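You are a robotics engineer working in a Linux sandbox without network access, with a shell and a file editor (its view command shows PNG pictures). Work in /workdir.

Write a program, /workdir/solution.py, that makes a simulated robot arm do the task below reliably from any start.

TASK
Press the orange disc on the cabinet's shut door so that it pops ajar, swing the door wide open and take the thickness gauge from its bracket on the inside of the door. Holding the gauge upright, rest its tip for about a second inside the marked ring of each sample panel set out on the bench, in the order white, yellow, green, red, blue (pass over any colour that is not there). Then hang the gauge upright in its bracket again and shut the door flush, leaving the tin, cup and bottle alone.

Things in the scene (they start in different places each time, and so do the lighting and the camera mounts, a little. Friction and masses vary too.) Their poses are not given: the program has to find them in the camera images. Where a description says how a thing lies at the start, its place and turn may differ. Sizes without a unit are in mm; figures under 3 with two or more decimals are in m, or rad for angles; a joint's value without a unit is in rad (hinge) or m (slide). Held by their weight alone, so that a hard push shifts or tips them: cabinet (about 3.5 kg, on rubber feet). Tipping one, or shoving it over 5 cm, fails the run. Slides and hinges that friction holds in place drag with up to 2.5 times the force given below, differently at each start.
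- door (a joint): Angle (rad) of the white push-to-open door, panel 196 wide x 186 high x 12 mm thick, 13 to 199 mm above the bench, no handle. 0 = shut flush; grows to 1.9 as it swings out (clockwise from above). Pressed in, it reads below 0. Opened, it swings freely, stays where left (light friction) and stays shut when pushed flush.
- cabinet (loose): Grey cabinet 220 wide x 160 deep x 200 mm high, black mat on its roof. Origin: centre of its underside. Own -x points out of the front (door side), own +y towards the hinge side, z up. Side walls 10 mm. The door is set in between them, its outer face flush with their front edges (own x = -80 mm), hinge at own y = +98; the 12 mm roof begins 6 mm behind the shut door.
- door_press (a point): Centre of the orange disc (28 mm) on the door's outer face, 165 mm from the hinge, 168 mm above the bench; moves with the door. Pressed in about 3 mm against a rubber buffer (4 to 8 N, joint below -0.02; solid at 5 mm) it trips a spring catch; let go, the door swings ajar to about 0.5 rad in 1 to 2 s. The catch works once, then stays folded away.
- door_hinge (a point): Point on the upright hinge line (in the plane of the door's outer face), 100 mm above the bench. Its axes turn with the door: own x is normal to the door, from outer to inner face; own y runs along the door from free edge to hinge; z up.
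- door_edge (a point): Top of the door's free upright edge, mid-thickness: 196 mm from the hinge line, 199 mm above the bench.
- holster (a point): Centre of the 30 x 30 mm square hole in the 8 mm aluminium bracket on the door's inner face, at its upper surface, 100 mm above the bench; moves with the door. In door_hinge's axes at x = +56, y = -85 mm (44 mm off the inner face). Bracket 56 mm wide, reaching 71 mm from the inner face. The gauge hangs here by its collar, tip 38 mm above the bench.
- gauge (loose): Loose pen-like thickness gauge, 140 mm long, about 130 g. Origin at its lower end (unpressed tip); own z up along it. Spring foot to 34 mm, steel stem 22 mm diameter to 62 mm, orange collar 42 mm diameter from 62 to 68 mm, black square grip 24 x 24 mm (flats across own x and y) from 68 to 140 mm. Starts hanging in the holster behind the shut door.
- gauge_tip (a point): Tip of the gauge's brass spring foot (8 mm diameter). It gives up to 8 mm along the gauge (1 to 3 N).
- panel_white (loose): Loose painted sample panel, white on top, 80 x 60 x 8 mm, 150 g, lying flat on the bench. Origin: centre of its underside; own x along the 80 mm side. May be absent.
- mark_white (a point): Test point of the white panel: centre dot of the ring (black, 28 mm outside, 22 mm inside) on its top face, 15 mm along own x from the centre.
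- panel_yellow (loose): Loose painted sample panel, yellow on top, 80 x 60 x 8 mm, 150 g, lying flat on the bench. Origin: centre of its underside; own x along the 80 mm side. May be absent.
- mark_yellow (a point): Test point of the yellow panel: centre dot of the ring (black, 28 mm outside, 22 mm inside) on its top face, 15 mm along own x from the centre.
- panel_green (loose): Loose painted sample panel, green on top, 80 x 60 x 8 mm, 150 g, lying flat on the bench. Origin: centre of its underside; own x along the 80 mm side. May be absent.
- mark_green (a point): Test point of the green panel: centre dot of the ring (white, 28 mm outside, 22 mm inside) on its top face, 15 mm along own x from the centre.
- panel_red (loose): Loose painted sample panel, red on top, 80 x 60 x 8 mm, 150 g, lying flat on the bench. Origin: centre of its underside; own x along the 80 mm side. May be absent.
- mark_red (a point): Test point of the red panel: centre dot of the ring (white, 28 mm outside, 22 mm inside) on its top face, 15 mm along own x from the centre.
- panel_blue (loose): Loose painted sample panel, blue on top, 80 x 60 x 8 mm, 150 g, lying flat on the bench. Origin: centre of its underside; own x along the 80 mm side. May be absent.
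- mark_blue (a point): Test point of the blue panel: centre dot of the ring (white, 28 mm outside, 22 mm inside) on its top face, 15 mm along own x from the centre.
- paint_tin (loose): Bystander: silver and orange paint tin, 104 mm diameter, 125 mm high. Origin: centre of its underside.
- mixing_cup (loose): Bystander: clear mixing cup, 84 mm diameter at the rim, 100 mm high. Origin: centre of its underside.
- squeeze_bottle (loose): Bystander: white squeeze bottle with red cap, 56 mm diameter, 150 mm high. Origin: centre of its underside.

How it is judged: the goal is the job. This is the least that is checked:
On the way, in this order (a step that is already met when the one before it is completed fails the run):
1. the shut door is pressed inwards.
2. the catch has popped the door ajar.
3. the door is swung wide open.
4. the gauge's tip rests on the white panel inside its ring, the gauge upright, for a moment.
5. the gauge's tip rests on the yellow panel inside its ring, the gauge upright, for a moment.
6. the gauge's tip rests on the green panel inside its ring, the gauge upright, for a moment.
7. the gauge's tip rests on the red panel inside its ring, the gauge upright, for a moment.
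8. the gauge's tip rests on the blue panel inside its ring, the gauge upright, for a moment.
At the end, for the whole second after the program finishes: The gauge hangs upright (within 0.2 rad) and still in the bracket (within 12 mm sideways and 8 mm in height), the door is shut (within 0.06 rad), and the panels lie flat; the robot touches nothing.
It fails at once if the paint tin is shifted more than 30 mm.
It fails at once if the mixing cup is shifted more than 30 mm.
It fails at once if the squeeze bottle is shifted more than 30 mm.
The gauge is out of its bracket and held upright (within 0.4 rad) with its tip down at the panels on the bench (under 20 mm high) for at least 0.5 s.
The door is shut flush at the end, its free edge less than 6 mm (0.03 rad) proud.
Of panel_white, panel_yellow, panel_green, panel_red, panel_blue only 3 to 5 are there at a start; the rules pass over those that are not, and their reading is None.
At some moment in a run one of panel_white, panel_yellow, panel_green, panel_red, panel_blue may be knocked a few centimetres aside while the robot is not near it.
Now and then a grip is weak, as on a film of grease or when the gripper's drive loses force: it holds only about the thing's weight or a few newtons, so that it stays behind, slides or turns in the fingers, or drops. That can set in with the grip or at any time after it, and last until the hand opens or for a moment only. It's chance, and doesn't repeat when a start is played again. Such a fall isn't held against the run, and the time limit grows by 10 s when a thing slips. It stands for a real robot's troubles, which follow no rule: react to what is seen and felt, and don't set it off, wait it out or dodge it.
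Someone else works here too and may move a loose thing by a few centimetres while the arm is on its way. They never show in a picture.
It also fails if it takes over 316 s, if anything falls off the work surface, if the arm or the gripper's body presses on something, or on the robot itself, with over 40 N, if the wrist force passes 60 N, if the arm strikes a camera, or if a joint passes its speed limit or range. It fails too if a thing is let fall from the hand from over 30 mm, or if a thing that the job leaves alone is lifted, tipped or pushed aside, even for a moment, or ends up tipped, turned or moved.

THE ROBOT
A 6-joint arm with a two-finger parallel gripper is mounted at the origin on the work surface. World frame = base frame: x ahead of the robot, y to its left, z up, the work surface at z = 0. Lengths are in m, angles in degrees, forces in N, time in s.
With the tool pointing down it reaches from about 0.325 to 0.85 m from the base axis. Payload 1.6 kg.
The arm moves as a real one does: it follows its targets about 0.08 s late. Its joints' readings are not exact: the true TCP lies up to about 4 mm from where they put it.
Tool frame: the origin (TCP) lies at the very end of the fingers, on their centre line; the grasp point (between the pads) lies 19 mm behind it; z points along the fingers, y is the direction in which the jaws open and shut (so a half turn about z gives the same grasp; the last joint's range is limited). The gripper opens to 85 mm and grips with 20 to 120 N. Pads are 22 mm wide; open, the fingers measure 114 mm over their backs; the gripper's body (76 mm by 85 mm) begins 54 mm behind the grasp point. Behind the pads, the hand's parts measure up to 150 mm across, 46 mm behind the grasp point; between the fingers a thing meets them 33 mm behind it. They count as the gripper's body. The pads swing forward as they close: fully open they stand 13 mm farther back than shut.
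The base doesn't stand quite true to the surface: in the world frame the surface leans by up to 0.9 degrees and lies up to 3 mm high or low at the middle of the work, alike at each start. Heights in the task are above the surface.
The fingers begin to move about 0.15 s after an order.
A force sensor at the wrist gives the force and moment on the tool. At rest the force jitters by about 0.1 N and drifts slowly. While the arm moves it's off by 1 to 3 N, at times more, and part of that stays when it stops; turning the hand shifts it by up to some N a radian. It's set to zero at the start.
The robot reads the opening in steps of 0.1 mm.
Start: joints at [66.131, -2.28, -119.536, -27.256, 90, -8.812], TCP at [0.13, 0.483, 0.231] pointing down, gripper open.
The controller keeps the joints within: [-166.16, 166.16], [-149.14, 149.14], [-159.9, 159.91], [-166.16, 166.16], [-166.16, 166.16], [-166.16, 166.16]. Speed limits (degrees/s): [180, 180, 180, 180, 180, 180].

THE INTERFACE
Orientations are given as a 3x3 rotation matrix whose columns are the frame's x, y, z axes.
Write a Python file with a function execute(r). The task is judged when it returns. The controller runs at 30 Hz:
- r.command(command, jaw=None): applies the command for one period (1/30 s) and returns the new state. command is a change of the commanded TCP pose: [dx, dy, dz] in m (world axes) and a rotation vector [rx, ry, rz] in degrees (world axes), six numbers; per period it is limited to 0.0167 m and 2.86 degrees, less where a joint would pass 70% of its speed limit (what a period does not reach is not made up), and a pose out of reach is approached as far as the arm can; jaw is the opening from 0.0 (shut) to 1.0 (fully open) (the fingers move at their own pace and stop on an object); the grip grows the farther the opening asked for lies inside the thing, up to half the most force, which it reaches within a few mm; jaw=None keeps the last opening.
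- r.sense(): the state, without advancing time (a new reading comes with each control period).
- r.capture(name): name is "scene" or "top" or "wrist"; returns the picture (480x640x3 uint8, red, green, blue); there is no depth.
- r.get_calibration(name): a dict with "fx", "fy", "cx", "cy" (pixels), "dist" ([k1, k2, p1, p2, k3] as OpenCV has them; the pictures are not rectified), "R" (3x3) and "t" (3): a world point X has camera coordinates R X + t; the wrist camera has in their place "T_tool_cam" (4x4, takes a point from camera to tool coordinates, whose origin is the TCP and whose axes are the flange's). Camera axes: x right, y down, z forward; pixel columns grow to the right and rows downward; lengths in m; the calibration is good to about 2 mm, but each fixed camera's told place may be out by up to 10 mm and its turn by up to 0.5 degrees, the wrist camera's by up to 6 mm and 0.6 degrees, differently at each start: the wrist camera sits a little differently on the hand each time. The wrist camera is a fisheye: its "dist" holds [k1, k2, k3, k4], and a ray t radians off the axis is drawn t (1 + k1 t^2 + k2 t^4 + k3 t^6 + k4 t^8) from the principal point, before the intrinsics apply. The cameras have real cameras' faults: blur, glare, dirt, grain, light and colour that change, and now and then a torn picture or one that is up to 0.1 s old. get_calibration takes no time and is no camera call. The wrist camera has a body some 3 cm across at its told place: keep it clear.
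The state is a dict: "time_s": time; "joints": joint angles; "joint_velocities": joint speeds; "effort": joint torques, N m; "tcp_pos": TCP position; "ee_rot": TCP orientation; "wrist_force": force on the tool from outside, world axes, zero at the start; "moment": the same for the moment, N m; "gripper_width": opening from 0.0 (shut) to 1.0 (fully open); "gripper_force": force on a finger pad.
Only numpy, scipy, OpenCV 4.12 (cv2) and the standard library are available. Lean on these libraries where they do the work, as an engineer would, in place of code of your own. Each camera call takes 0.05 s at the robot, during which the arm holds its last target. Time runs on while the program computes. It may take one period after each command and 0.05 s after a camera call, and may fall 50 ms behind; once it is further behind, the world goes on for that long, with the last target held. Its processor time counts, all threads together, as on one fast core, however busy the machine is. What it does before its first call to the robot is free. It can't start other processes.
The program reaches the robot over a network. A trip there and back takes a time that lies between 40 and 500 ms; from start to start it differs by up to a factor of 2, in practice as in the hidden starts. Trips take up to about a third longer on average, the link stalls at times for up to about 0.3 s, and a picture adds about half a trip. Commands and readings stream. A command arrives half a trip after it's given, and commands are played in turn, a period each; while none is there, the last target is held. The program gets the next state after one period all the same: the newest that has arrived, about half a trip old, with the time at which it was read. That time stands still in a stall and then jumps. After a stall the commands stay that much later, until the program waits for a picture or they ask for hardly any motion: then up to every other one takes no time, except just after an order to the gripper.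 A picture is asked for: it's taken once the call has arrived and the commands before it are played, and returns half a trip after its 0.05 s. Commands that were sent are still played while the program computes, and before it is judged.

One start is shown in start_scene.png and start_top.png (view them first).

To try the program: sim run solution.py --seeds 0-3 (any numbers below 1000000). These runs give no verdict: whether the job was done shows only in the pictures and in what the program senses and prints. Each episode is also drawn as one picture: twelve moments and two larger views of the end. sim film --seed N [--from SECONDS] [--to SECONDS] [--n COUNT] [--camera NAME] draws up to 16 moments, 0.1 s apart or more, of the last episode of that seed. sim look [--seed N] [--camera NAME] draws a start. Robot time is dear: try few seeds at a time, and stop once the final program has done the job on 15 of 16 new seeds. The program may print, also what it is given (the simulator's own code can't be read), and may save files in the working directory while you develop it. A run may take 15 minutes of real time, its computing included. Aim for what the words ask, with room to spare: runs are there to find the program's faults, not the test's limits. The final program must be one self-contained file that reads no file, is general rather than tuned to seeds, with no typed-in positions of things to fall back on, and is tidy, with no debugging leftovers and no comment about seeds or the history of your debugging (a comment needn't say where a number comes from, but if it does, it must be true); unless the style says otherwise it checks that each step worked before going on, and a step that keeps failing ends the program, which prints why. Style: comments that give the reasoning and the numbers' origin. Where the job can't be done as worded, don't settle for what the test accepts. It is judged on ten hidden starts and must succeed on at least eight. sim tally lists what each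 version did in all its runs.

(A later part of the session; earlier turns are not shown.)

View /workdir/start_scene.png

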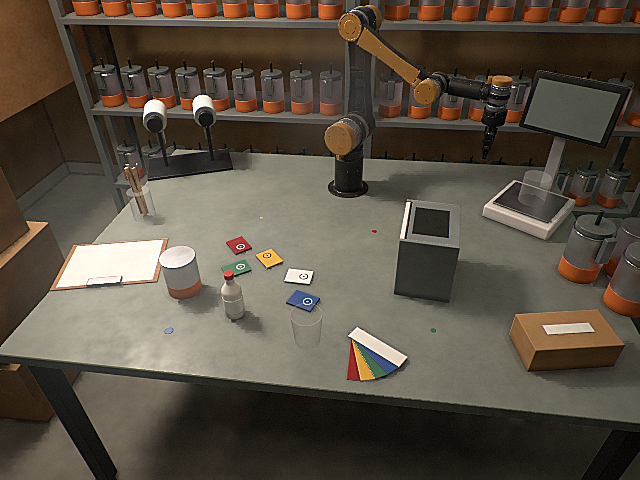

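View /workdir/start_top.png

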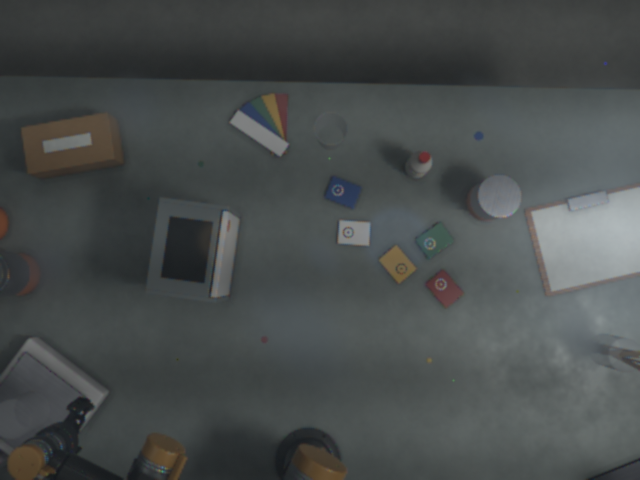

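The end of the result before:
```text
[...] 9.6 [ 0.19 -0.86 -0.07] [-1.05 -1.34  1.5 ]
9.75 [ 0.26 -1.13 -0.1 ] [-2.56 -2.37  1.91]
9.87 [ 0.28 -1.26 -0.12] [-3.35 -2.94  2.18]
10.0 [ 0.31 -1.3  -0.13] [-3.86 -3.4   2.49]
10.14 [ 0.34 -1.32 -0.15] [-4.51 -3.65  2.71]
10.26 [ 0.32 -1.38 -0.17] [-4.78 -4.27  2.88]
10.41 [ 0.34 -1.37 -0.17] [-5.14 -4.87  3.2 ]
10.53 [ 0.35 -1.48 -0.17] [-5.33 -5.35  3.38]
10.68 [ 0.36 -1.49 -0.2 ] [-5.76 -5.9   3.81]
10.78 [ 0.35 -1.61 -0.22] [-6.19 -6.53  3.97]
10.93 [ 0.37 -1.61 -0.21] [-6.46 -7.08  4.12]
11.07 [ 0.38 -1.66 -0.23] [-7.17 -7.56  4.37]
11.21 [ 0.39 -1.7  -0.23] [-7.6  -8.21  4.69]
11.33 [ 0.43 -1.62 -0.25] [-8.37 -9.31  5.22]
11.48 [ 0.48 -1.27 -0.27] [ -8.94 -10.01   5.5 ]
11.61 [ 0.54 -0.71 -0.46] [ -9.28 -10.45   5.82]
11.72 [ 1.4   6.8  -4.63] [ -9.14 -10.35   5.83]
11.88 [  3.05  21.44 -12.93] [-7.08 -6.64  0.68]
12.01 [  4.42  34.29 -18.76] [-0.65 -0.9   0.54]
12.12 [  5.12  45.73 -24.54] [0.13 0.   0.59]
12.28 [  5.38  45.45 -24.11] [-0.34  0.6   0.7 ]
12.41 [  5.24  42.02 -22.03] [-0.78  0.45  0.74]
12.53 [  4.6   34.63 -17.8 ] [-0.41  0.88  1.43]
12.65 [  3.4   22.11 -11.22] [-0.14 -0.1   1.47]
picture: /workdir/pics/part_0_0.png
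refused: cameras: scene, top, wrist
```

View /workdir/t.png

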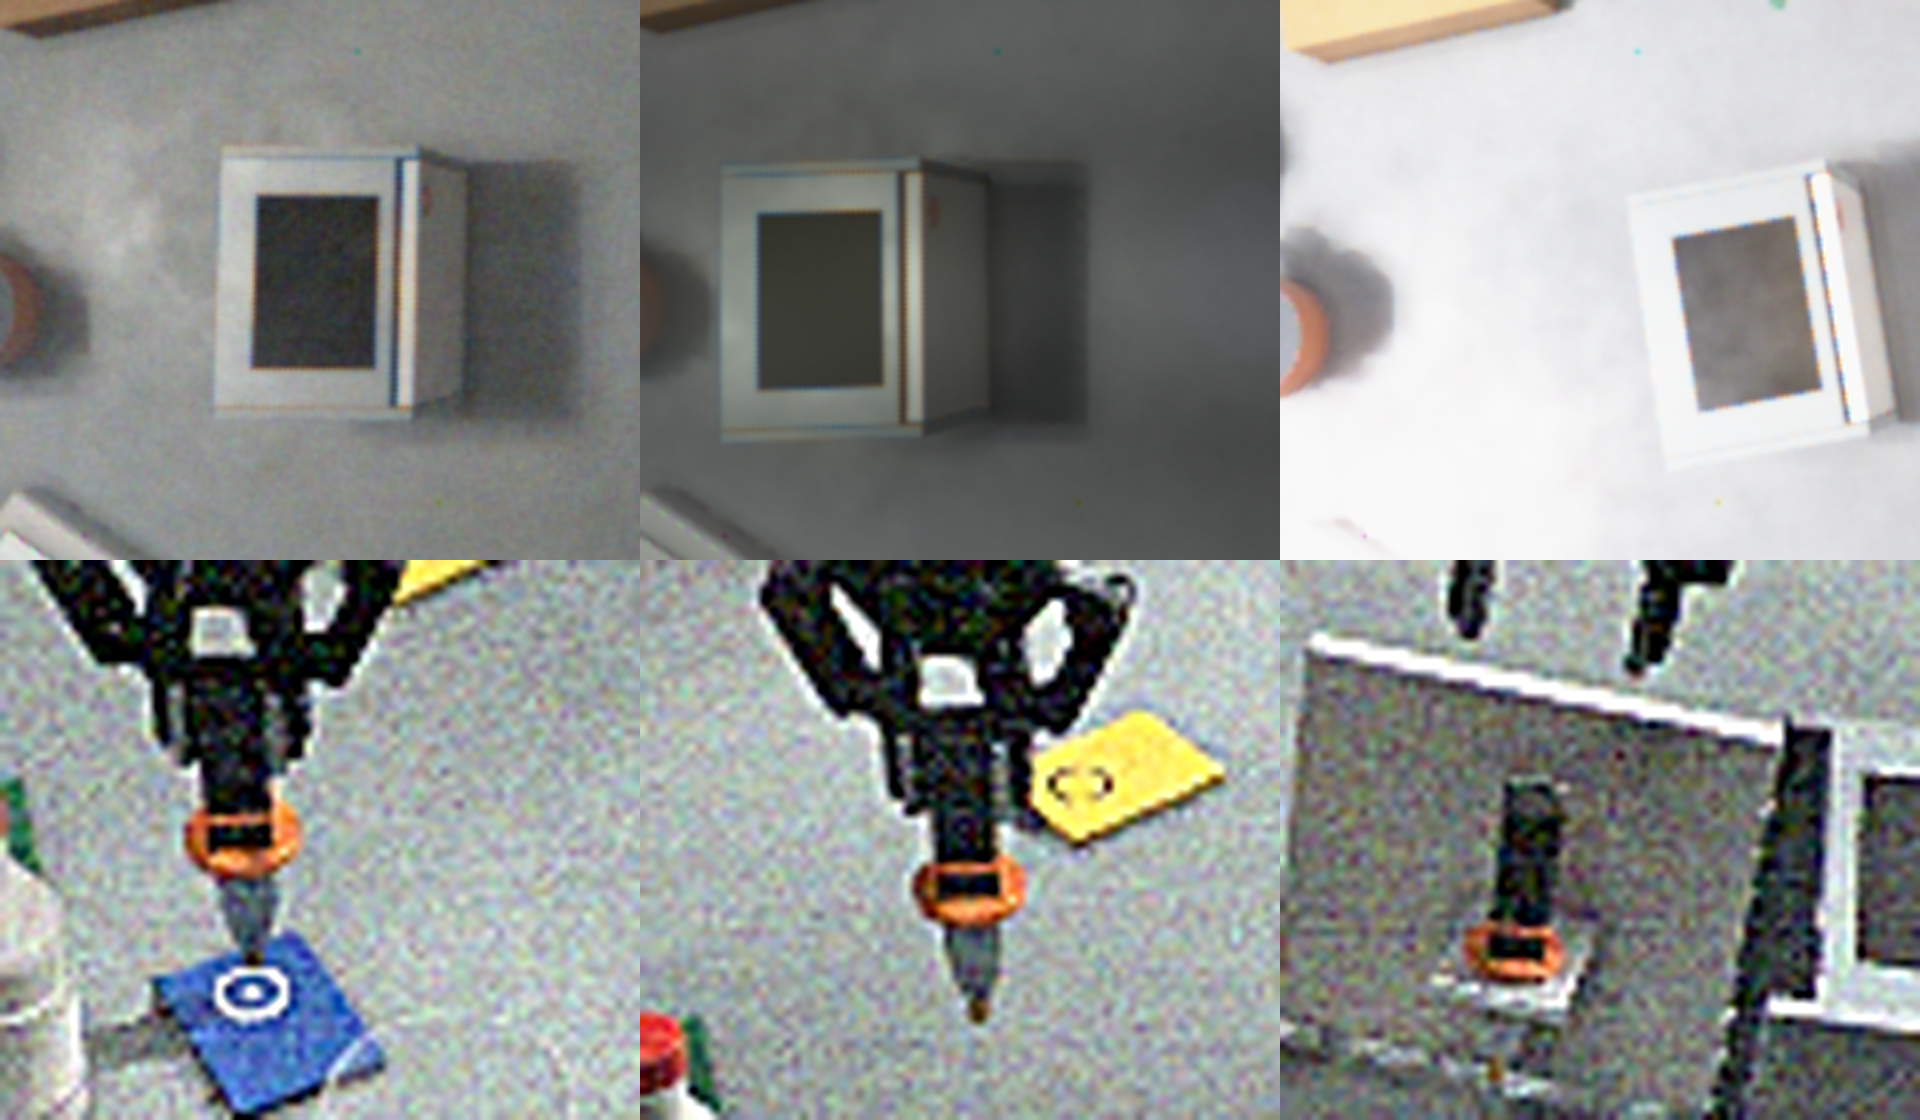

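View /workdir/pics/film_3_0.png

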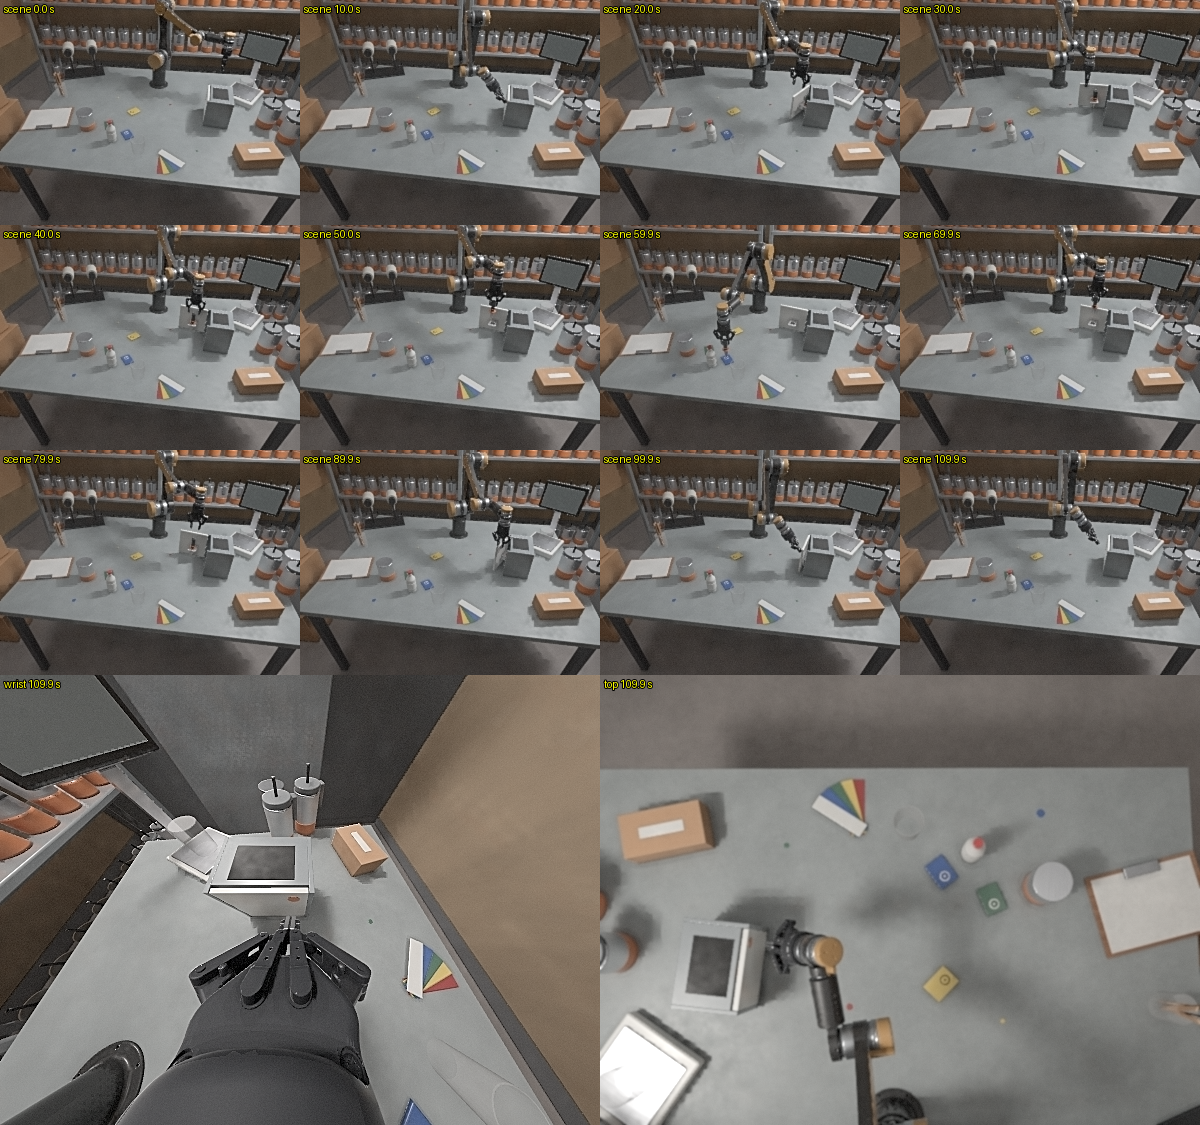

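```bash
cd /workdir; cat > solution.py <<'E'
"""Open the push-to-open cabinet, gauge the sample panels, put the gauge back, shut the door.

The top camera only says roughly where things are (it may be 2 cm out). Everything the hand
touches is measured again with the wrist camera, whose mounting error is first calibrated on
the black mat on the cabinet's roof. Contacts are found with the wrist force sensor.

Units are m, rad, N and s. Sizes come from the task's description unless marked as measured.
"""
import itertools

import cv2
import numpy as np
from scipy.ndimage import map_coordinates, maximum_filter
from scipy.optimize import least_squares, minimize
from scipy.spatial.transform import Rotation

PERIOD = 1 / 30
UP = np.array([0.0, 0.0, 1.0])
TRIES = 3
COLOURS = ("white", "yellow", "green", "red", "blue")

# Cabinet, in its own axes.
MAT_HALF = (0.05, 0.07)             # measured with the wrist camera; the mat is centred
ROOF = 0.2
HINGE = np.array([-0.08, 0.098, 0.0])

# Door, in the hinge's axes, with heights above the bench.
DISC = np.array([0.0, -0.165, 0.168])
HOLSTER = np.array([0.056, -0.085, 0.1])
# The fingers straddle the door's top 20 mm, far enough out to miss the gauge's bracket.
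STRADDLE = np.array([0.006, -0.145, 0.179])
WIDE_OPEN = 1.75                    # 100 degrees, a little short of the stop at 1.9

# Gauge, in heights above its tip.
COLLAR, COLLAR_TOP, GAUGE_TOP = 0.062, 0.068, 0.14
COLLAR_RADIUS, GRIP_HALF = 0.021, 0.012
# The fingers end here: the whole pad lies on the grip, the gauge's top stays 9 mm short of
# the palm, and at the bracket the gripper's body stays 9 mm above the door.
GRIP_AT = 0.097

# Hand.
FULL_OPENING, PAD_HALF, GRASP_POINT = 0.085, 0.011, 0.019
PRESS_TILT = 0.7                    # leaning the hand keeps all but the fingertips off the door
PANEL_TOP = 0.008
TRAVEL = 0.17                       # the tip passes 20 mm over the bottle, the tallest bystander
HOVER = 0.07                        # the collar hides part of a ring less than 57 mm below the tip


class Failure(Exception):
    """A step kept failing; the program ends."""


class Dropped(Exception):
    """The gauge is no longer between the fingers."""


class Slipped(Exception):
    """The gauge has moved so far in the fingers that it needs a new grip."""


# ---------------------------------------------------------------- geometry

def rot(vector):
    return Rotation.from_rotvec(vector).as_matrix()


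def rot_z(angle):
    return rot(UP * angle)


def tool_axes(yaw, tilt=0.0):
    """Hand pointing down with its camera towards `yaw`; `tilt` swings the fingers that way."""
    return rot_z(yaw) @ rot([0, -tilt, 0]) @ np.diag([1.0, -1.0, -1.0])


def bearing(vector):
    return np.arctan2(vector[1], vector[0])


def wrap(angle, period=2 * np.pi):
    return (angle + period / 2) % period - period / 2


def span(half, step):
    n = round(half / step)
    return np.arange(-n, n + 1) * step


def plane_grid(half, step, yaw=0.0):
    """Coordinates of a square picture's pixels in axes turned by `yaw`."""
    x, y = np.meshgrid(span(half, step), span(half, step))
    return x * np.cos(yaw) + y * np.sin(yaw), y * np.cos(yaw) - x * np.sin(yaw)


# An outline is an array (point, 2, 3): points on a thing's edges, each with a second point
# 1 mm farther along the edge, which gives the edge's direction in a picture.

def line(a, b, n):
    a, b = np.array(a, float), np.array(b, float)
    points = a + np.linspace(0.1, 0.9, n)[:, None] * (b - a)
    return np.stack([points, points + 0.001 * (b - a) / np.linalg.norm(b - a)], axis=1)


def rectangle(half_x, half_y, z, n):
    corners = [(half_x * i, half_y * j, z) for i, j in ((1, -1), (1, 1), (-1, 1), (-1, -1))]
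    return np.vstack([line(corners[k], corners[(k + 1) % 4], n) for k in range(4)])


def arc(radius, z, start, end, n):
    a = np.linspace(start, end, n)[:, None] + [0, 0.001 / radius]
    return np.stack([radius * np.cos(a), radius * np.sin(a), z + 0 * a], axis=-1)


MAT_OUTLINE = rectangle(*MAT_HALF, ROOF, 16)


class Cabinet:
    """The cabinet's pose: x, y, z, yaw and the bench's lean about x and y."""

    def __init__(self, pose):
        self.pose = np.array(pose, float)
        self.origin, self.yaw = self.pose[:3], self.pose[3]
        self.axes = rot([*self.pose[4:6], 0]) @ rot_z(self.yaw)

    def world(self, points):
        return self.origin + points @ self.axes.T

    def door(self, angle, points):
        """World position of points given in the hinge's axes, with the door at `angle`."""
        return self.world(HINGE + np.asarray(points) @ rot_z(-angle).T)

    def above_bench(self, point, height):
        """The point `height` above the bench, which is the plane the cabinet stands on."""
        normal = self.axes[:, 2]
        return point + UP * (height - (point - self.origin) @ normal / normal[2])


# ---------------------------------------------------------------- vision

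class View:
    """A picture and the camera that took it. `tool` is the hand's pose for the wrist camera,
    `mount` the correction (shift and turn, tool axes) to that camera's told place."""

    def __init__(self, image, calibration, tool=None, mount=None):
        self.rgb = image.astype(np.float32)
        self.smooth = cv2.GaussianBlur(self.rgb, (0, 0), 0.7)
        self.calibration, self.tool, self.mount = calibration, tool, mount

    def camera(self):
        if self.tool is None:
            axes = np.asarray(self.calibration["R"]).T
            return -axes @ self.calibration["t"], axes
        (p, R), T = self.tool, np.asarray(self.calibration["T_tool_cam"])
        return p + R @ (T[:3, 3] + self.mount[:3]), R @ rot(self.mount[3:]) @ T[:3, :3]

    def project(self, points):
        c = self.calibration
        place, axes = self.camera()
        local = ((points - place) @ axes).reshape(-1, 1, 3)
        K = np.array([[c["fx"], 0, c["cx"]], [0, c["fy"], c["cy"]], [0, 0, 1]])
        flat = local[..., :2] / np.maximum(local[..., 2:], 1e-4)
        if self.tool is None:       # the fixed cameras' told distortion is zero
            pixels = flat * [c["fx"], c["fy"]] + [c["cx"], c["cy"]]
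        else:
            pixels = cv2.fisheye.distortPoints(flat, K, np.asarray(c["dist"], float))
        return pixels.reshape(*points.shape[:-1], 2)

    def sample(self, pixels):
        flat = pixels.reshape(-1, *pixels.shape[-2:]).astype(np.float32)
        colours = cv2.remap(self.smooth, flat, None, cv2.INTER_CUBIC,
                            borderMode=cv2.BORDER_REPLICATE)
        return colours.reshape(*pixels.shape[:-1], 3)

    def plan(self, centre, half, step):
        """The level plane through `centre` as seen from straight above, and its pixels' places."""
        x, y = plane_grid(half, step)
        places = centre + np.dstack([x, y, 0 * x])
        return self.sample(self.project(places)), places

    def edges(self, outline):
        """Pixels of an outline, and the unit normals to it there."""
        pixels = self.project(outline)
        normals = (pixels[..., 1, ::-1] - pixels[..., 0, ::-1]) * [-1, 1]
        return pixels[..., 0, :], normals / (np.linalg.norm(normals, axis=-1, keepdims=True) + 1e-9)

    def support(self, outlines):
        """How well outlines lie on the picture's edges. Glossy parts may be lighter or darker
        than their ground, so any step in colour counts; the root keeps one strong edge from
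        outvoting many faint ones."""
        pixels, normals = self.edges(outlines)
        step = self.sample(pixels + 0.7 * normals) - self.sample(pixels - 0.7 * normals)
        return np.sqrt(np.linalg.norm(step, axis=-1)).mean(axis=-1)


def best_fit(score, *ranges):
    """Maximise score(rows of parameters) on a grid, then between the grid's points."""
    grid = np.array(list(itertools.product(*ranges)))
    scores = np.concatenate([score(part) for part in np.array_split(grid, len(grid) // 2000 + 1)])
    start = grid[scores.argmax()]
    simplex = np.vstack([start, start + np.diag([r[1] - r[0] for r in ranges]) / 2])
    fit = minimize(lambda x: -score(x[None])[0], start, method="Nelder-Mead",
                   options={"initial_simplex": simplex, "maxfev": 25 * len(ranges)})
    return fit.x, -fit.fun / np.median(scores)


def correlate(image, template):
    padded = np.pad(image, len(template) // 2, mode="edge")
    return cv2.matchTemplate(padded, template.astype(np.float32), cv2.TM_CCOEFF_NORMED)


def search_mat(view, centre, half, yaws):
    """Correlation, centre and yaw of the best match for a dark mat on a lighter roof."""
    step = 0.004
    image, places = view.plan(centre, half, step)
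    image = np.log(np.maximum(image.mean(axis=2), 0) + 10)
    matches = []
    for yaw in yaws:
        x, y = plane_grid(0.08, step, yaw)
        mat = -1.0 * ((abs(x) < MAT_HALF[0]) & (abs(y) < MAT_HALF[1]))
        score = correlate(image, cv2.GaussianBlur(mat, (0, 0), 0.8))
        at = np.unravel_index(score.argmax(), score.shape)
        matches.append((score[at], places[at], yaw))
    return max(matches, key=lambda match: match[0])


def mat_edges(view, cabinet, reach):
    """Steps from mat to roof within `reach` pixels of where the model has them."""
    outline = cabinet.world(MAT_OUTLINE)
    pixels, normals = view.edges(outline)
    centre = view.project(cabinet.world(UP * ROOF))
    normals *= np.sign(((pixels - centre) * normals).sum(axis=1))[:, None]
    trials = pixels[:, None] + span(reach, 0.1)[:, None] * normals[:, None]
    rise = (view.sample(trials + 0.7 * normals[:, None])
            - view.sample(trials - 0.7 * normals[:, None])).mean(axis=2)
    seen = rise.max(axis=1) > 3
    if view.tool is not None:       # the fingers hide what lies behind the pads' near side
        place, (tcp, axes) = view.camera()[0], view.tool
        eye, rays = (place - tcp) @ axes, (outline[:, 0] - place) @ axes
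        seen &= eye[0] - rays[:, 0] * eye[2] / rays[:, 2] > PAD_HALF + 0.004
    return trials[np.arange(len(trials)), rise.argmax(axis=1)], normals, seen


def fit_mat(views, cabinet, pose_spread, mount_spread=None):
    """Fit the cabinet's pose, and the wrist camera's mount if that is given a spread, to the
    mat's edges. The spreads say how far each figure is expected to be from its present value.
    Returns the cabinet and the smallest share of edge points that fit in any one view."""
    calibrating = mount_spread is not None
    # The last figure is how far light bleeds over the edge, in pixels.
    prior = np.r_[cabinet.pose, views[0].mount if calibrating else [], 0.0]
    spread = np.r_[pose_spread, mount_spread if calibrating else [], 0.5]

    def misses(x):
        points = Cabinet(x[:6]).world(MAT_OUTLINE[:, 0])
        for view, (pixels, normals, seen) in zip(views, found):
            if calibrating:
                view.mount = x[6:12]
            yield (((view.project(points) - pixels) * normals).sum(axis=1) - x[-1])[seen]

    def residuals(z):               # edges are found to about 0.3 pixels
        return np.r_[np.concatenate(list(misses(prior + z * spread))) / 0.3, z]

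    z = np.zeros(len(prior))
    for reach in (9, 4, 2):
        found = [mat_edges(view, Cabinet((prior + z * spread)[:6]), reach) for view in views]
        z = least_squares(residuals, z, loss="soft_l1", max_nfev=15).x
    x = prior + z * spread
    return Cabinet(x[:6]), min((abs(m) < 0.8).sum() / max(len(m), 30) for m in misses(x))


def locate_cabinet(view, centre, half, yaws, lean=(0.0, 0.0)):
    """The cabinet in one view, given its roof's height (that of `centre`), or None."""
    match, middle, yaw = search_mat(view, centre, half, yaws)
    pose = np.r_[middle - rot([*lean, 0]) @ UP * ROOF, yaw, lean]
    cabinet, share = fit_mat([view], Cabinet(pose), [0.01, 0.01, 1e-5, 0.1, 1e-5, 1e-5])
    return cabinet if match > 0.55 and share > 0.6 else None


def door_gap(view, cabinet):
    """Darkness of the 6 mm gap behind the shut door, which tells the front from the back."""
    def brightness(x):
        points = line((x, -0.09, ROOF), (x, 0.09, ROOF), 30)[:, 0]
        return view.sample(view.project(cabinet.world(points))).mean()
    return min(brightness(-0.074), brightness(-0.056)) - brightness(-0.065)


DOOR_OUTLINE = np.vstack([
    line((0, 0, 0.199), (0, -0.196, 0.199), 24),
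    line((0.012, 0, 0.199), (0.012, -0.196, 0.199), 24),
    line((0, -0.196, 0.199), (0.012, -0.196, 0.199), 3)])
DISC_OUTLINE = DISC + arc(0.014, 0, 0, 2 * np.pi, 24)[..., [2, 0, 1]]
BRACKET_OUTLINE = np.vstack([
    line((0.083, -0.113, 0.1), (0.083, -0.057, 0.1), 12),
    line((0.03, -0.113, 0.1), (0.083, -0.113, 0.1), 8),
    line((0.03, -0.057, 0.1), (0.083, -0.057, 0.1), 8)])


def door_angle(view, cabinet, outline, angles):
    (angle,), contrast = best_fit(
        lambda rows: view.support(np.array([cabinet.door(a, outline) for a, in rows])), angles)
    return angle, contrast


def disc_is_at(view, cabinet, angle):
    """Whether the disc's orange is seen where it would be with the door at `angle`."""
    def warmth(scale):
        ring = DISC + (DISC_OUTLINE[:, 0] - DISC) * scale
        red, _, blue = np.median(view.sample(view.project(cabinet.door(angle, ring))), axis=0)
        return (red - blue) / (red + blue + 10)
    print("DBG warmth", warmth(0.5) - warmth(1.7))
    return warmth(0.5) - warmth(1.7) > 0.03


def find_rings(view, centre, half, step):
    """Rings near `centre` by their panel's colour: {colour: (correlation, place)}."""
    image, places = view.plan(centre, half, step)
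    radius = np.hypot(*plane_grid(0.018, step))
    ring = 1.0 * ((abs(radius - 0.0125) < 0.0015) | (radius < 0.002))
    score = correlate(image.mean(axis=2), cv2.GaussianBlur(ring, (0, 0), 0.002 / step))
    size = abs(score)

    def colour_around(place, *radii):
        points = place + np.vstack([arc(r, 0, 0, 2 * np.pi, 40)[:, 0] for r in radii])
        return np.median(view.sample(view.project(points)), axis=0) + 5

    rings = {}
    # In top pictures of 48 starts, rings scored 0.75 or more and all else 0.56 or less.
    for at in zip(*np.nonzero((size == maximum_filter(size, 15)) & (size > 0.63))):
        # Taking the paint's colour relative to the grey bench cancels the light's colour.
        tint = np.log(colour_around(places[at], 0.019, 0.022)
                      / colour_around(places[at], 0.07, 0.09, 0.11))
        if score[at] > 0:           # a white ring
            colour = ("red", "green", "blue")[tint.argmax()]
        else:
            colour = "yellow" if tint[0] - tint[2] > 0.14 else "white"
        if size[at] > rings.get(colour, (0,))[0]:
            rings[colour] = (size[at], places[at])
    return rings


def find_hanging_gauge(view, holster):
    """Offset from the hole's centre and yaw of the gauge's square top, and the fit's contrast."""
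    square = rectangle(GRIP_HALF, GRIP_HALF, GAUGE_TOP - COLLAR, 8)

    def score(rows):
        turns = Rotation.from_rotvec(rows[:, 2:] * UP).as_matrix()
        shifts = rows * [1, 1, 0]
        return view.support(holster + shifts[:, None, None] + np.einsum("nij,pkj->npki", turns, square))

    (x, y, yaw), contrast = best_fit(score, span(0.007, 0.001), span(0.007, 0.001),
                                     span(np.pi / 4, 0.08))
    return np.array([x, y, 0]), yaw, contrast


# What the wrist camera sees of the held gauge, whose own x is taken towards the camera: the
# near half of the collar's rim, the grip's foot on that side, and the top's near and far edge.
HELD_OUTLINE = np.vstack([
    arc(COLLAR_RADIUS, COLLAR_TOP - 0.002, -1.5, 1.5, 24),
    line((GRIP_HALF, -GRIP_HALF, COLLAR_TOP), (GRIP_HALF, GRIP_HALF, COLLAR_TOP), 6),
    line((GRIP_HALF, -GRIP_HALF, GAUGE_TOP), (GRIP_HALF, GRIP_HALF, GAUGE_TOP), 8),
    line((-GRIP_HALF, -GRIP_HALF, GAUGE_TOP), (-GRIP_HALF, GRIP_HALF, GAUGE_TOP), 8)])


class Grip:
    """How the gauge sits in the fingers. The flat pads fix all but three figures: the gauge's
    height `along` at the grasp point, its `shift` from there across the pads, and the `tilt`
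    of the hand at which the gauge is upright."""

    def __init__(self, along, shift=0.0, tilt=0.0):
        self.along, self.shift, self.tilt = along, shift, tilt

    def in_tool(self, points):
        from_grasp = np.asarray(points) + [self.shift, 0, -self.along]
        return from_grasp @ tool_axes(0, self.tilt) - UP * GRASP_POINT

    def tcp_for(self, tip, yaw):
        return tip - tool_axes(yaw, self.tilt) @ self.in_tool(np.zeros(3))


def measure_grip(view, grip):
    """The held gauge's slide along its axis and turn about the pads, searched around `grip`."""
    tcp, axes = view.tool

    def score(rows):
        return view.support(tcp + np.array(
            [Grip(along, grip.shift, tilt).in_tool(HELD_OUTLINE) for along, tilt in rows]) @ axes.T)

    (along, tilt), contrast = best_fit(score, grip.along + np.arange(-0.012, 0.036, 0.0015),
                                       grip.tilt + span(0.24, 0.02))
    return Grip(along, grip.shift, tilt), contrast


# ---------------------------------------------------------------- arm

class Arm:
    """Smooth moves of the commanded pose. The hand's turn is kept as an unwrapped yaw and a
    tilt, so that the last joint never goes the long way round."""

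    def __init__(self, robot):
        self.robot = robot
        self.calibration = {name: robot.get_calibration(name) for name in ("top", "wrist")}
        self.mount = np.zeros(6)
        self.state = robot.sense()
        self.adopt_reading()
        self.yaw, self.tilt = bearing(self.axes[:, 0]), 0.0

    @property
    def tcp(self):
        return np.array(self.state["tcp_pos"])

    @property
    def force(self):
        return np.array(self.state["wrist_force"])

    @property
    def opening(self):
        return self.state["gripper_width"] * FULL_OPENING

    def adopt_reading(self):
        self.target, self.axes = self.tcp, np.array(self.state["ee_rot"])

    def step(self, target, yaw, tilt, opening=None):
        axes = tool_axes(yaw, tilt)
        turn = Rotation.from_matrix(axes @ self.axes.T).as_rotvec(degrees=True)
        jaw = None if opening is None else opening / FULL_OPENING
        self.state = self.robot.command([*(target - self.target), *turn], jaw)
        self.target, self.axes, self.yaw, self.tilt = target, axes, yaw, tilt

    def hold(self, seconds, opening=None):
        """Stand still; returns the mean force meanwhile."""
        forces = []
        for _ in range(max(1, round(seconds / PERIOD))):
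            self.step(self.target, self.yaw, self.tilt, opening)
            forces.append(self.force)
        return np.mean(forces, axis=0)

    def settle(self):
        """Wait out the link's delay: until the readings show the arm at rest on its target."""
        calm = 0
        for _ in range(40):
            self.hold(PERIOD)
            still = np.abs(self.state["joint_velocities"]).max() < 0.6
            calm = calm + 1 if still and np.linalg.norm(self.tcp - self.target) < 0.002 else 0
            if calm == 4:
                return

    def follow(self, path, seconds, limit=None):
        """Run path(0..1) -> (target, yaw, tilt), easing in and out. With a force `limit`, stop
        and return False when the force changes by more than that."""
        start = self.force
        for u in np.linspace(0, 1, int(seconds / PERIOD) + 2)[1:]:
            self.step(*path((1 - np.cos(np.pi * u)) / 2))
            if limit and np.linalg.norm(self.force - start) > limit:
                return False
        return True

    def move(self, target, yaw=None, tilt=None, speed=0.3, limit=None):
        """Straight move, peaking at `speed` and 1.4 rad/s: the controller clips neither."""
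        start = np.r_[self.target, self.yaw, self.tilt]
        end = np.r_[target, self.yaw if yaw is None else yaw, self.tilt if tilt is None else tilt]
        distance, turn = np.linalg.norm((end - start)[:3]), np.linalg.norm((end - start)[3:])
        seconds = max(np.pi / 2 * max(distance / speed, turn / 1.4),
                      np.pi * np.sqrt(distance / 2), 0.3)       # at most 1 m/s^2

        def path(u):
            now = start + u * (end - start)
            return now[:3], now[3], now[4]
        return self.follow(path, seconds, limit)

    def creep(self, direction, distance, speed, done):
        """Advance steadily until done(push, tcp), where push is the force against the motion.
        The sensor drifts, so it is zeroed here. Returns whether that happened on the way."""
        self.settle()
        zero, end = self.hold(0.2), self.target + direction * distance
        pushes = [0.0, 0.0]
        steps = int(distance / speed / PERIOD) + 1
        # The last readings arrive up to half a second after the last command.
        for target in [*np.linspace(self.target, end, steps + 1)[1:], *[end] * 15]:
            self.step(target, self.yaw, self.tilt)
            pushes.append((zero - self.force) @ direction)
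            if done(np.median(pushes[-3:]), self.tcp):
                return True
        return False

    def set_jaws(self, opening):
        """Order an opening and wait until the fingers have got there or stopped on something."""
        widths = []
        for _ in range(75):
            self.hold(PERIOD, opening)
            widths.append(self.opening)
            if abs(self.opening - opening) < 0.001 or (len(widths) > 30 and np.ptp(widths[-10:]) < 0.0003):
                return

    def look(self, camera="wrist"):
        self.settle()
        if camera == "top":         # the median of three removes grain and torn pictures
            image = np.median([self.robot.capture(camera) for _ in range(3)], axis=0)
            return View(image, self.calibration[camera])
        image = self.robot.capture(camera)
        self.hold(PERIOD)
        return View(image, self.calibration[camera], (self.tcp, np.array(self.state["ee_rot"])),
                    self.mount)


# ---------------------------------------------------------------- the job

class Job:
    def __init__(self, robot):
        self.arm = Arm(robot)
        self.cabinet = None
        self.angle = 0.0            # the door's
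        self.marks = {}             # colour -> centre of the ring
        self.grip = None

    def report(self, text):
        print(f"{self.arm.state['time_s']:5.1f} s  {text}")

    def run(self):
        self.survey()
        self.calibrate()
        self.pop_door()
        self.open_door()
        self.gauge_panels()
        self.shut_door()

    # -- finding things

    def survey(self):
        """Find the cabinet and the panels roughly, anywhere in reach."""
        middle = np.array([0.55, 0.0, 0.0])
        for _ in range(TRIES):
            view = self.arm.look("top")
            cabinet = locate_cabinet(view, middle + UP * ROOF, 0.6, np.arange(0, np.pi, 0.1))
            rings = find_rings(view, middle + UP * PANEL_TOP, 0.6, 0.002)
            self.marks.update({colour: place for colour, (_, place) in rings.items()})
            if cabinet and len(self.marks) >= 3:
                turned = Cabinet(cabinet.pose - [0, 0, 0, np.pi, 0, 0])
                self.cabinet = max(cabinet, turned, key=lambda c: door_gap(view, c))
                self.report("panels: " + ", ".join(c for c in COLOURS if c in self.marks))
                return
        raise Failure("the top camera does not show the cabinet and at least three panels")

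    def refind_cabinet(self, view):
        """The cabinet in a wrist view, wherever it has been pushed within 7 cm, or None."""
        c = self.cabinet
        return locate_cabinet(view, c.world(UP * ROOF), 0.15, c.yaw + span(0.36, 0.06), c.pose[4:])

    def calibrate(self):
        """Fit the wrist camera's mount and the cabinet's pose together. A half turn of the hand
        over the mat shows the camera's sideways error; a tilted view shows that along the hand."""
        arm = self.arm
        arm.hold(PERIOD, 0.0)
        arm.move(np.r_[arm.target[:2], ROOF + 0.08])
        arm.settle()
        arm.adopt_reading()         # the first reading is about 1 mm off the controller's target
        for _ in range(TRIES):
            views = []
            for turn in (-np.pi, -np.pi / 2, 0.0):
                yaw = self.cabinet.yaw + turn
                arm.move(self.cabinet.world(UP * (ROOF + 0.07)) - rot_z(yaw)[:, 0] * 0.06, yaw, 0.0)
                views.append(arm.look())
                self.cabinet = self.refind_cabinet(views[-1]) or self.cabinet
            self.face_door()
            views.append(arm.look())
            cabinet, share = fit_mat(views, self.cabinet, [0.01, 0.01, 0.01, 0.05, 0.008, 0.008],
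                                     [0.003] * 3 + [0.005] * 3)
            print("DBG cal", share, cabinet.pose.round(4), views[0].mount.round(4))
            if share > 0.6:
                self.cabinet, arm.mount = cabinet, views[0].mount
                self.report("wrist camera calibrated, cabinet located")
                return
            arm.move(arm.target + UP * 0.05)
        raise Failure("the wrist camera's views of the cabinet do not agree")

    # -- the door

    def fingertip_to(self, angle, point):
        """Pose that puts the shut fingers' leading edge at a point in the hinge's axes."""
        edge = tool_axes(self.cabinet.yaw, PRESS_TILT)[:, 0] * PAD_HALF
        return self.cabinet.door(angle, point) - edge, self.cabinet.yaw, PRESS_TILT

    def face_door(self, back=0.06):
        """Stand `back` in front of the cabinet, above the door's sweep, seeing door and mat."""
        self.arm.move(*self.fingertip_to(0, [-back, -0.14, 0.235]))

    def read_door(self, angles):
        """Measure the cabinet's pose and the door's angle from in front."""
        for _ in range(TRIES):
            view = self.arm.look()
            cabinet = self.refind_cabinet(view)
            if cabinet:
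                angle, contrast = door_angle(view, cabinet, np.vstack([DOOR_OUTLINE, DISC_OUTLINE]), angles)
                print("DBG door", angle, contrast, (cabinet.pose - self.cabinet.pose).round(4))
                if disc_is_at(view, cabinet, angle):
                    self.cabinet, self.angle = cabinet, angle
                    return
        raise Failure("cannot make out the door and its disc")

    def press_disc(self, depth, force):
        """From 5 mm in front of the shut door, press until it has given `depth` or pushes back
        with `force`. At 2.5 mm/s the link's delay adds about 1 mm at most."""
        inward, contact = self.cabinet.axes[:, 0], []

        def pressed(push, tcp):
            if push < 1.0:
                contact[:] = [tcp]
            return push > force or (tcp - contact[0]) @ inward > depth
        return self.arm.creep(inward, 0.016, 0.0025, pressed)

    def pop_door(self):
        arm = self.arm
        for attempt in range(TRIES):
            arm.move(*self.fingertip_to(0, DISC - [0.025, 0, 0]))
            self.cabinet = self.refind_cabinet(arm.look()) or self.cabinet
            arm.move(*self.fingertip_to(0, DISC - [0.005, 0, 0]), speed=0.04, limit=8)
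            # The catch trips at 3.3 mm and 8 N at most; about 15 N would rock the cabinet.
            self.press_disc(0.0038 + 0.0005 * attempt, 9.5 + attempt)
            arm.hold(0.2)
            arm.move(*self.fingertip_to(0, DISC - [0.04, 0, 0]))
            self.face_door(0.15)
            arm.hold(1.0)           # the door takes up to 2 s to swing out
            self.read_door(np.arange(-0.03, 0.9, 0.005))
            if self.angle > 0.2:
                self.report(f"door popped ajar to {self.angle:.2f} rad")
                return
            self.face_door()
        raise Failure("the door does not pop open")

    def straddling(self, angle, lift=0.0):
        return (self.cabinet.door(angle, STRADDLE + UP * lift),
                self.cabinet.yaw - np.pi / 2 - angle, 0.0)

    def swing_door(self, goal):
        """Lead the door by its top edge. The jaws stay 3 mm wider than the door, so it cannot
        run ahead, and an error in the hinge's place does not drag the cabinet."""
        arm, start = self.arm, self.angle
        arm.hold(PERIOD, 0.045)
        arm.move(*self.straddling(start, 0.05))
        arm.set_jaws(0.045)
        done = arm.move(*self.straddling(start), speed=0.05, limit=8)
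        if done:
            arm.set_jaws(0.015)
            done = arm.follow(lambda u: self.straddling(start + u * (goal - start)),
                              0.8 + 2.4 * abs(goal - start), limit=12)
            self.angle = self.cabinet.yaw - np.pi / 2 - arm.yaw
            arm.settle()
            arm.set_jaws(0.032)
        arm.move(*self.straddling(self.angle, 0.05))
        return done

    def open_door(self):
        # Stop up to 0.1 rad short if the hand would otherwise come too close to the arm's base.
        goal = next((a for a in WIDE_OPEN - np.arange(0, 0.1, 0.02)
                     if np.hypot(*self.straddling(a)[0][:2]) > 0.325), WIDE_OPEN - 0.1)
        for _ in range(TRIES):
            self.swing_door(goal)
            self.read_open_door()
            if self.angle > goal - 0.1:
                self.report(f"door open to {self.angle:.2f} rad")
                return
        raise Failure("the door does not swing wide open")

    def holster(self):
        return self.cabinet.door(self.angle, HOLSTER)

    def read_open_door(self):
        """Measure the cabinet's pose and the open door's angle from above the doorway, where
        the door, its bracket and the mat are all in front of the fingers."""
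        arm = self.arm
        for _ in range(TRIES):
            spot = self.cabinet.door(self.angle, [0.13, -0.1, 0.235])
            if self.grip:
                spot = self.grip.tcp_for(spot - UP * 0.02, self.cabinet.yaw - self.angle)
            arm.move(spot, self.cabinet.yaw - self.angle + np.pi / 2 + 0.5)
            view = arm.look()
            cabinet = self.refind_cabinet(view)
            if cabinet:
                angle, contrast = door_angle(view, cabinet, np.vstack([DOOR_OUTLINE, BRACKET_OUTLINE]),
                                             np.arange(0.3, 1.95, 0.005))
                print("DBG open", angle, self.angle, contrast, (cabinet.pose - self.cabinet.pose).round(4))
                if contrast > 1.3:
                    self.cabinet, self.angle = cabinet, angle
                    return
        raise Failure("cannot make out the open door")

    def shut_door(self):
        """Lead the door until the inner finger runs out of room, then push it home."""
        arm = self.arm
        for _ in range(TRIES):
            if self.angle > 0.5:
                self.swing_door(0.35)
            arm.hold(PERIOD, 0.0)
            start = self.angle + 0.12
            arm.move(*self.fingertip_to(start, DISC + UP * 0.065))
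            arm.move(*self.fingertip_to(start, DISC))
            arm.follow(lambda u: self.fingertip_to(start + u * (0.03 - start), DISC), 1 + 5 * start, limit=8)
            self.press_disc(0.0005, 2.0)    # until the buffer is felt
            # Letting go slowly keeps the buffer from throwing the door open again.
            arm.move(arm.target - self.cabinet.axes[:, 0] * 0.006, speed=0.005)
            arm.move(*self.fingertip_to(0, DISC - [0.04, 0, 0]))
            self.face_door(0.08)
            self.read_door(np.arange(-0.03, 0.9, 0.005))
            if self.angle < 0.015:  # half of what counts as flush
                self.report(f"door shut ({self.angle:.3f} rad)")
                return
        raise Failure("the door does not stay shut")

    # -- the gauge

    def hanging_gauge(self):
        """Look down on the bracket; returns the gauge's offset in the hole and its yaw, or None."""
        arm = self.arm
        arm.hold(PERIOD, 0.055)
        arm.move(self.holster() + UP * 0.11, self.cabinet.yaw - self.angle, 0.0)
        for _ in range(TRIES):
            offset, yaw, contrast = find_hanging_gauge(arm.look(), self.holster())
            print("DBG hanging", offset.round(4), wrap(yaw - arm.yaw, np.pi / 2), contrast)
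            if contrast > 1.3:
                return offset, arm.yaw + wrap(yaw - arm.yaw, np.pi / 2)
        return None

    def take_gauge(self, offset, yaw):
        """Grip the gauge square on its flats (the pads would jam on its corners rather than
        turn it) and lift it clear of the door."""
        arm = self.arm
        tip = self.holster() + offset - UP * COLLAR
        grip = Grip(GRIP_AT + GRASP_POINT)
        arm.move(grip.tcp_for(tip + UP * 0.05, yaw), yaw)
        arm.set_jaws(0.045)
        if not arm.move(grip.tcp_for(tip, yaw), speed=0.06, limit=8):
            arm.move(grip.tcp_for(tip + UP * 0.07, yaw))
            raise Dropped
        arm.set_jaws(0.01)
        print("DBG width", arm.opening)
        self.grip = grip
        arm.move(grip.tcp_for(tip + UP * 0.08, yaw), speed=0.06)
        self.check_grip(arm.look())
        self.report("gauge taken")

    def carry(self, tip, yaw=None, **options):
        yaw = self.arm.yaw if yaw is None else yaw
        done = self.arm.move(self.grip.tcp_for(tip, yaw), yaw, self.grip.tilt, **options)
        self.check_held()
        return done

    def tip(self):
        return self.arm.target + self.arm.axes @ self.grip.in_tool(np.zeros(3))

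    def check_held(self):
        if self.arm.opening < 0.02:
            raise Dropped

    def check_grip(self, view):
        self.check_held()
        grip, contrast = measure_grip(view, self.grip)
        print("DBG grip %.4f %.3f %.2f w %.4f" % (grip.along - self.grip.along, grip.tilt - self.grip.tilt, contrast, self.arm.opening))

    def find_mark(self, colour):
        """Measure a ring with the wrist camera, allowing for its panel having been knocked."""
        for _ in range(TRIES):
            view = self.arm.look()
            self.check_grip(view)
            rings = find_rings(view, self.marks[colour], 0.09, 0.001)
            print("DBG rings", colour, {c: (round(float(s), 2), (p - self.marks[colour]).round(4)[:2].tolist()) for c, (s, p) in rings.items()})
            if colour in rings:
                self.marks[colour] = rings[colour][1]
                return self.marks[colour]
        raise Failure(f"cannot see the {colour} panel's ring")

    def touch_panel(self, colour):
        arm = self.arm
        mark = self.marks[colour] = self.cabinet.above_bench(self.marks[colour], PANEL_TOP)
        self.carry(mark + UP * TRAVEL, bearing(mark))
        self.carry(self.find_mark(colour) + UP * HOVER)
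        mark = self.find_mark(colour)
        for _ in range(TRIES):
            self.carry(mark + UP * 0.01)
            arm.settle()
            free = arm.hold(0.1)
            # The foot starts to give at 1 N; 3.5 mm on it is near the middle of its travel.
            felt = arm.creep(-UP, 0.022, 0.008, lambda push, tcp: push > 0.8)
            print("DBG contact", felt, (arm.tcp - self.grip.tcp_for(mark, arm.yaw)).round(4))
            if felt:
                arm.move(np.r_[arm.target[:2], arm.tcp[2] - 0.0032])
                load = (arm.hold(1.1) - free)[2]
                print("DBG load", load)
            self.carry(mark + UP * HOVER)
            aimed, mark = mark, self.find_mark(colour)
            if felt and load > 0.7 and np.linalg.norm(mark - aimed) < 0.004:
                self.report(f"{colour} panel gauged")
                return
        raise Failure(f"the tip does not come to rest in the {colour} ring")

    def hang_gauge(self):
        arm = self.arm
        for _ in range(TRIES):
            self.carry(np.r_[self.tip()[:2], self.cabinet.origin[2] + 0.215])
            self.read_open_door()
            hole, yaw = self.holster(), self.cabinet.yaw - self.angle
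            self.carry(np.r_[hole[:2], self.tip()[2]], yaw)
            self.carry(hole + UP * 0.015)
            self.check_grip(arm.look())
            # The tapered nose guides the stem in; the collar is then felt to land.
            if self.carry(hole - UP * (COLLAR - 0.006), speed=0.035, limit=7):
                seated = arm.creep(-UP, 0.012, 0.005, lambda push, tcp: push > 1.2)
                print("DBG seat", seated, (arm.tcp - self.grip.tcp_for(hole - UP * COLLAR, yaw)).round(4), arm.force.round(1))
                if seated:
                    arm.move(np.r_[arm.target[:2], arm.tcp[2] + 0.0005])
                    arm.set_jaws(0.045)
                    self.grip = None
                    arm.move(arm.target + UP * 0.07)
                    return
        raise Failure("the gauge does not go into its bracket")

    def gauge_panels(self):
        found = self.hanging_gauge()
        if not found:
            raise Failure("no gauge")
        self.take_gauge(*found)
        self.carry(np.r_[self.tip()[:2], self.cabinet.origin[2] + 0.215])
        for colour in COLOURS:
            if colour in self.marks:
                self.touch_panel(colour)
                self.carry(self.marks[colour] + UP * TRAVEL)
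        self.hang_gauge()
        self.hanging_gauge()
        self.arm.move(self.arm.target + UP * 0.02)


def execute(r):
    job = Job(r)
    try:
        job.run()
        job.report("done")
    except Failure as reason:
        job.report(f"stopped: {reason}")
E
cat > harness.py <<'E'

import pickle as _pk, sys as _sys, traceback as _tb, time as _time
_views=[]; _log=[]
_look=Arm.look
def _l(self,camera='wrist'):
    v=_look(self,camera); j=_J[0]
    _views.append(dict(t=self.state['time_s'],who=_sys._getframe(1).f_code.co_name,im=v.rgb.astype('u1'),cal=v.calibration,tool=v.tool,mount=v.mount,
        cab=None if j.cabinet is None else j.cabinet.pose,angle=j.angle,grip=None if j.grip is None else dict(j.grip.__dict__),marks=dict(j.marks)))
    return v
Arm.look=_l
_step=Arm.step
def _s(self,*a,**k):
    _step(self,*a,**k); s=self.state
    _log.append(np.r_[s['time_s'],s['tcp_pos'],self.target,s['wrist_force'],s['gripper_width']*85,s['gripper_force'],s['joints']])
Arm.step=_s
_J=[];_init=Job.__init__
def _i(self,r): _J[:]=[self]; _init(self,r)
Job.__init__=_i
_exe=execute
def execute(r):
    _views.clear();_log.clear()
    try: _exe(r)
    except Exception: print(_tb.format_exc())
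    finally:
        n='d/r%06d.pkl'%int(abs(r.get_calibration('top')['t'][0])*1e8%1e6); L=np.array(_log)
        print('saved',n,'joints',L[:,12:].min(0).round(),L[:,12:].max(0).round()); _pk.dump((_views,L),open(n,'wb'))
E
cat > go.sh <<'E'
cat solution.py $2 harness.py > dev.py; sim run dev.py --seeds $1
E
cat > a4.py <<'E'
from solution import *
import pickle,time
cal,sh,log=pickle.load(open('d/p2.pkl','rb'))
for s in range(48):
    v=View(cv2.imread(f'tops/{s}.png')[...,::-1],cal['top'])
    t=time.process_time();c=locate_cabinet(v,np.array([.55,0,.2]),.6,np.arange(0,np.pi,.1))
    R=find_rings(v,np.array([.55,0,.008]),.6,.002)
    print(s,c and (c.pose[[0,1,3]].round(2),round(door_gap(v,c)),round(door_gap(v,Cabinet(c.pose-[0,0,0,np.pi,0,0])))),' '.join('%s %.2f'%(k[0],a[0]) for k,a in R.items()),round(time.process_time()-t,1))
E
python a4.py
```

```text
0 (array([0.43, 0.44, 1.45]), 59, -1) g 0.88 y 0.85 b 0.81 0.5
1 (array([0.44, 0.45, 1.84]), 22, -1) g 0.82 b 0.87 r 0.85 w 0.90 0.3
2 (array([0.56, 0.34, 1.46]), 39, -2) w 0.86 g 0.80 y 0.83 b 0.86 0.3
3 (array([0.5 , 0.32, 1.65]), 22, -1) r 0.80 g 0.84 b 0.83 w 0.89 0.3
4 (array([0.52, 0.4 , 1.45]), 26, -3) y 0.84 w 0.83 g 0.81 b 0.81 r 0.84 0.3
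5 (array([0.48, 0.44, 1.56]), 48, -4) b 0.79 y 0.84 g 0.83 0.3
6 (array([0.5 , 0.32, 1.58]), 30, -1) y 0.88 w 0.88 r 0.81 b 0.85 g 0.80 0.3
7 (array([0.51, 0.39, 1.5 ]), 40, -1) y 0.88 b 0.85 g 0.84 0.3
8 (array([0.55, 0.3 , 1.73]), 22, -1) w 0.83 g 0.83 b 0.82 r 0.81 0.3
9 (array([0.55, 0.29, 1.77]), 48, -3) r 0.87 w 0.89 g 0.79 y 0.79 b 0.64 0.3
10 (array([0.51, 0.42, 1.47]), 37, -1) g 0.83 b 0.82 r 0.81 y 0.81 0.3
11 (array([-0. ,  0.5,  1.6]), -27, 1) g 0.84 w 0.74 b 0.82 0.3
12 (array([0.46, 0.32, 1.5 ]), 35, -2) y 0.78 b 0.85 g 0.83 r 0.82 w 0.82 0.3
13 (array([0.48, 0.38, 1.56]), 55, -3) y 0.86 w 0.89 g 0.82 b 0.83 0.3
14 (array([0.49, 0.46, 1.77]), 33, -1) r 0.81 g 0.82 w 0.82 b 0.81 0.3
15 (array([0.56, 0.32, 1.44]), 25, -3) y 0.83 w 0.87 r 0.79 0.3
16 (array([0.51, 0.4 , 1.59]), 8, -2) b 0.81 y 0.86 w 0.91 g 0.78 0.3
17 (array([0.56, 0.33, 1.58]), 45, -2) g 0.82 r 0.82 b 0.84 y 0.83 w 0.89 0.3
18 (array([0.51, 0.32, 1.45]), 17, -4) w 0.92 r 0.88 y 0.86 g 0.85 0.3
19 (array([0.56, 0.38, 1.46]), 22, -1) y 0.72 w 0.86 g 0.84 b 0.84 0.4
20 (array([0.48, 0.39, 1.66]), 32, -1) w 0.72 r 0.77 b 0.76 0.3
21 (array([0.54, 0.34, 1.5 ]), 41, -2) g 0.84 b 0.84 r 0.79 w 0.89 0.5
22 (array([0.53, 0.33, 1.71]), 50, -1) g 0.80 b 0.79 w 0.88 0.5
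23 (array([0.54, 0.32, 1.46]), 29, -2) w 0.86 b 0.80 r 0.81 y 0.78 0.5
24 (array([0.42, 0.39, 1.62]), 37, -1) g 0.82 b 0.82 w 0.86 y 0.86 r 0.82 0.5
25 (array([0.49, 0.29, 1.62]), 37, -5) g 0.80 r 0.80 w 0.85 b 0.82 0.5
26 (array([0.56, 0.33, 1.75]), -49, -12) r 0.88 g 0.81 y 0.81 w 0.88 0.5
27 (array([0.55, 0.43, 1.56]), 44, -3) w 0.90 y 0.87 b 0.84 0.5
28 (array([0.48, 0.29, 1.45]), 18, -2) b 0.86 w 0.86 r 0.82 g 0.82 0.5
29 (array([0.41, 0.44, 1.57]), 11, -1) r 0.86 b 0.80 w 0.88 0.5
30 (array([0.47, 0.35, 1.71]), 29, -1) w 0.85 b 0.80 y 0.86 g 0.77 0.4
31 (array([0.5 , 0.29, 1.61]), 33, -2) y 0.74 g 0.82 r 0.82 w 0.85 0.3
32 (array([0.47, 0.49, 1.6 ]), 68, -2) w 0.87 y 0.86 g 0.83 r 0.87 b 0.83 0.3
33 (array([0.52, 0.29, 1.52]), 43, -1) w 0.89 g 0.83 b 0.81 y 0.84 0.3
34 (array([0.54, 0.3 , 1.68]), 33, -2) g 0.82 b 0.81 w 0.88 0.3
35 (array([0.42, 0.36, 1.84]), 25, -2) r 0.82 y 0.91 g 0.85 b 0.88 0.3
36 (array([0.57, 0.33, 1.59]), 43, -2) r 0.81 y 0.82 b 0.75 0.3
37 (array([0.46, 0.26, 1.74]), 61, -1) r 0.85 y 0.86 b 0.82 w 0.92 0.3
38 (array([0.56, 0.28, 1.67]), 31, -1) b 0.77 r 0.83 y 0.80 g 0.83 0.3
39 (array([0.57, 0.32, 1.58]), 26, -2) w 0.83 g 0.79 y 0.79 0.3
40 (array([0.41, 0.35, 1.47]), 33, -2) y 0.84 b 0.84 r 0.86 w 0.88 g 0.80 0.3
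41 (array([0.53, 0.36, 1.77]), 32, -1) g 0.83 w 0.84 y 0.87 b 0.86 0.3
42 (array([0.55, 0.39, 1.69]), 30, -2) r 0.87 w 0.91 g 0.81 b 0.82 y 0.78 0.3
43 (array([0.52, 0.37, 1.77]), 44, -2) g 0.83 y 0.81 w 0.82 r 0.80 b 0.87 0.4
44 (array([0.47, 0.3 , 1.85]), 37, -1) b 0.84 r 0.84 w 0.82 0.3
45 (array([0.49, 0.34, 1.76]), 32, -1) r 0.86 w 0.93 y 0.85 g 0.84 b 0.80 0.3
46 (array([0.5 , 0.35, 1.71]), 11, -1) w 0.86 g 0.82 r 0.90 y 0.85 b 0.82 0.3
47 (array([0.55, 0.38, 1.51]), 26, -1) r 0.83 g 0.83 w 0.90 y 0.82 0.3
```

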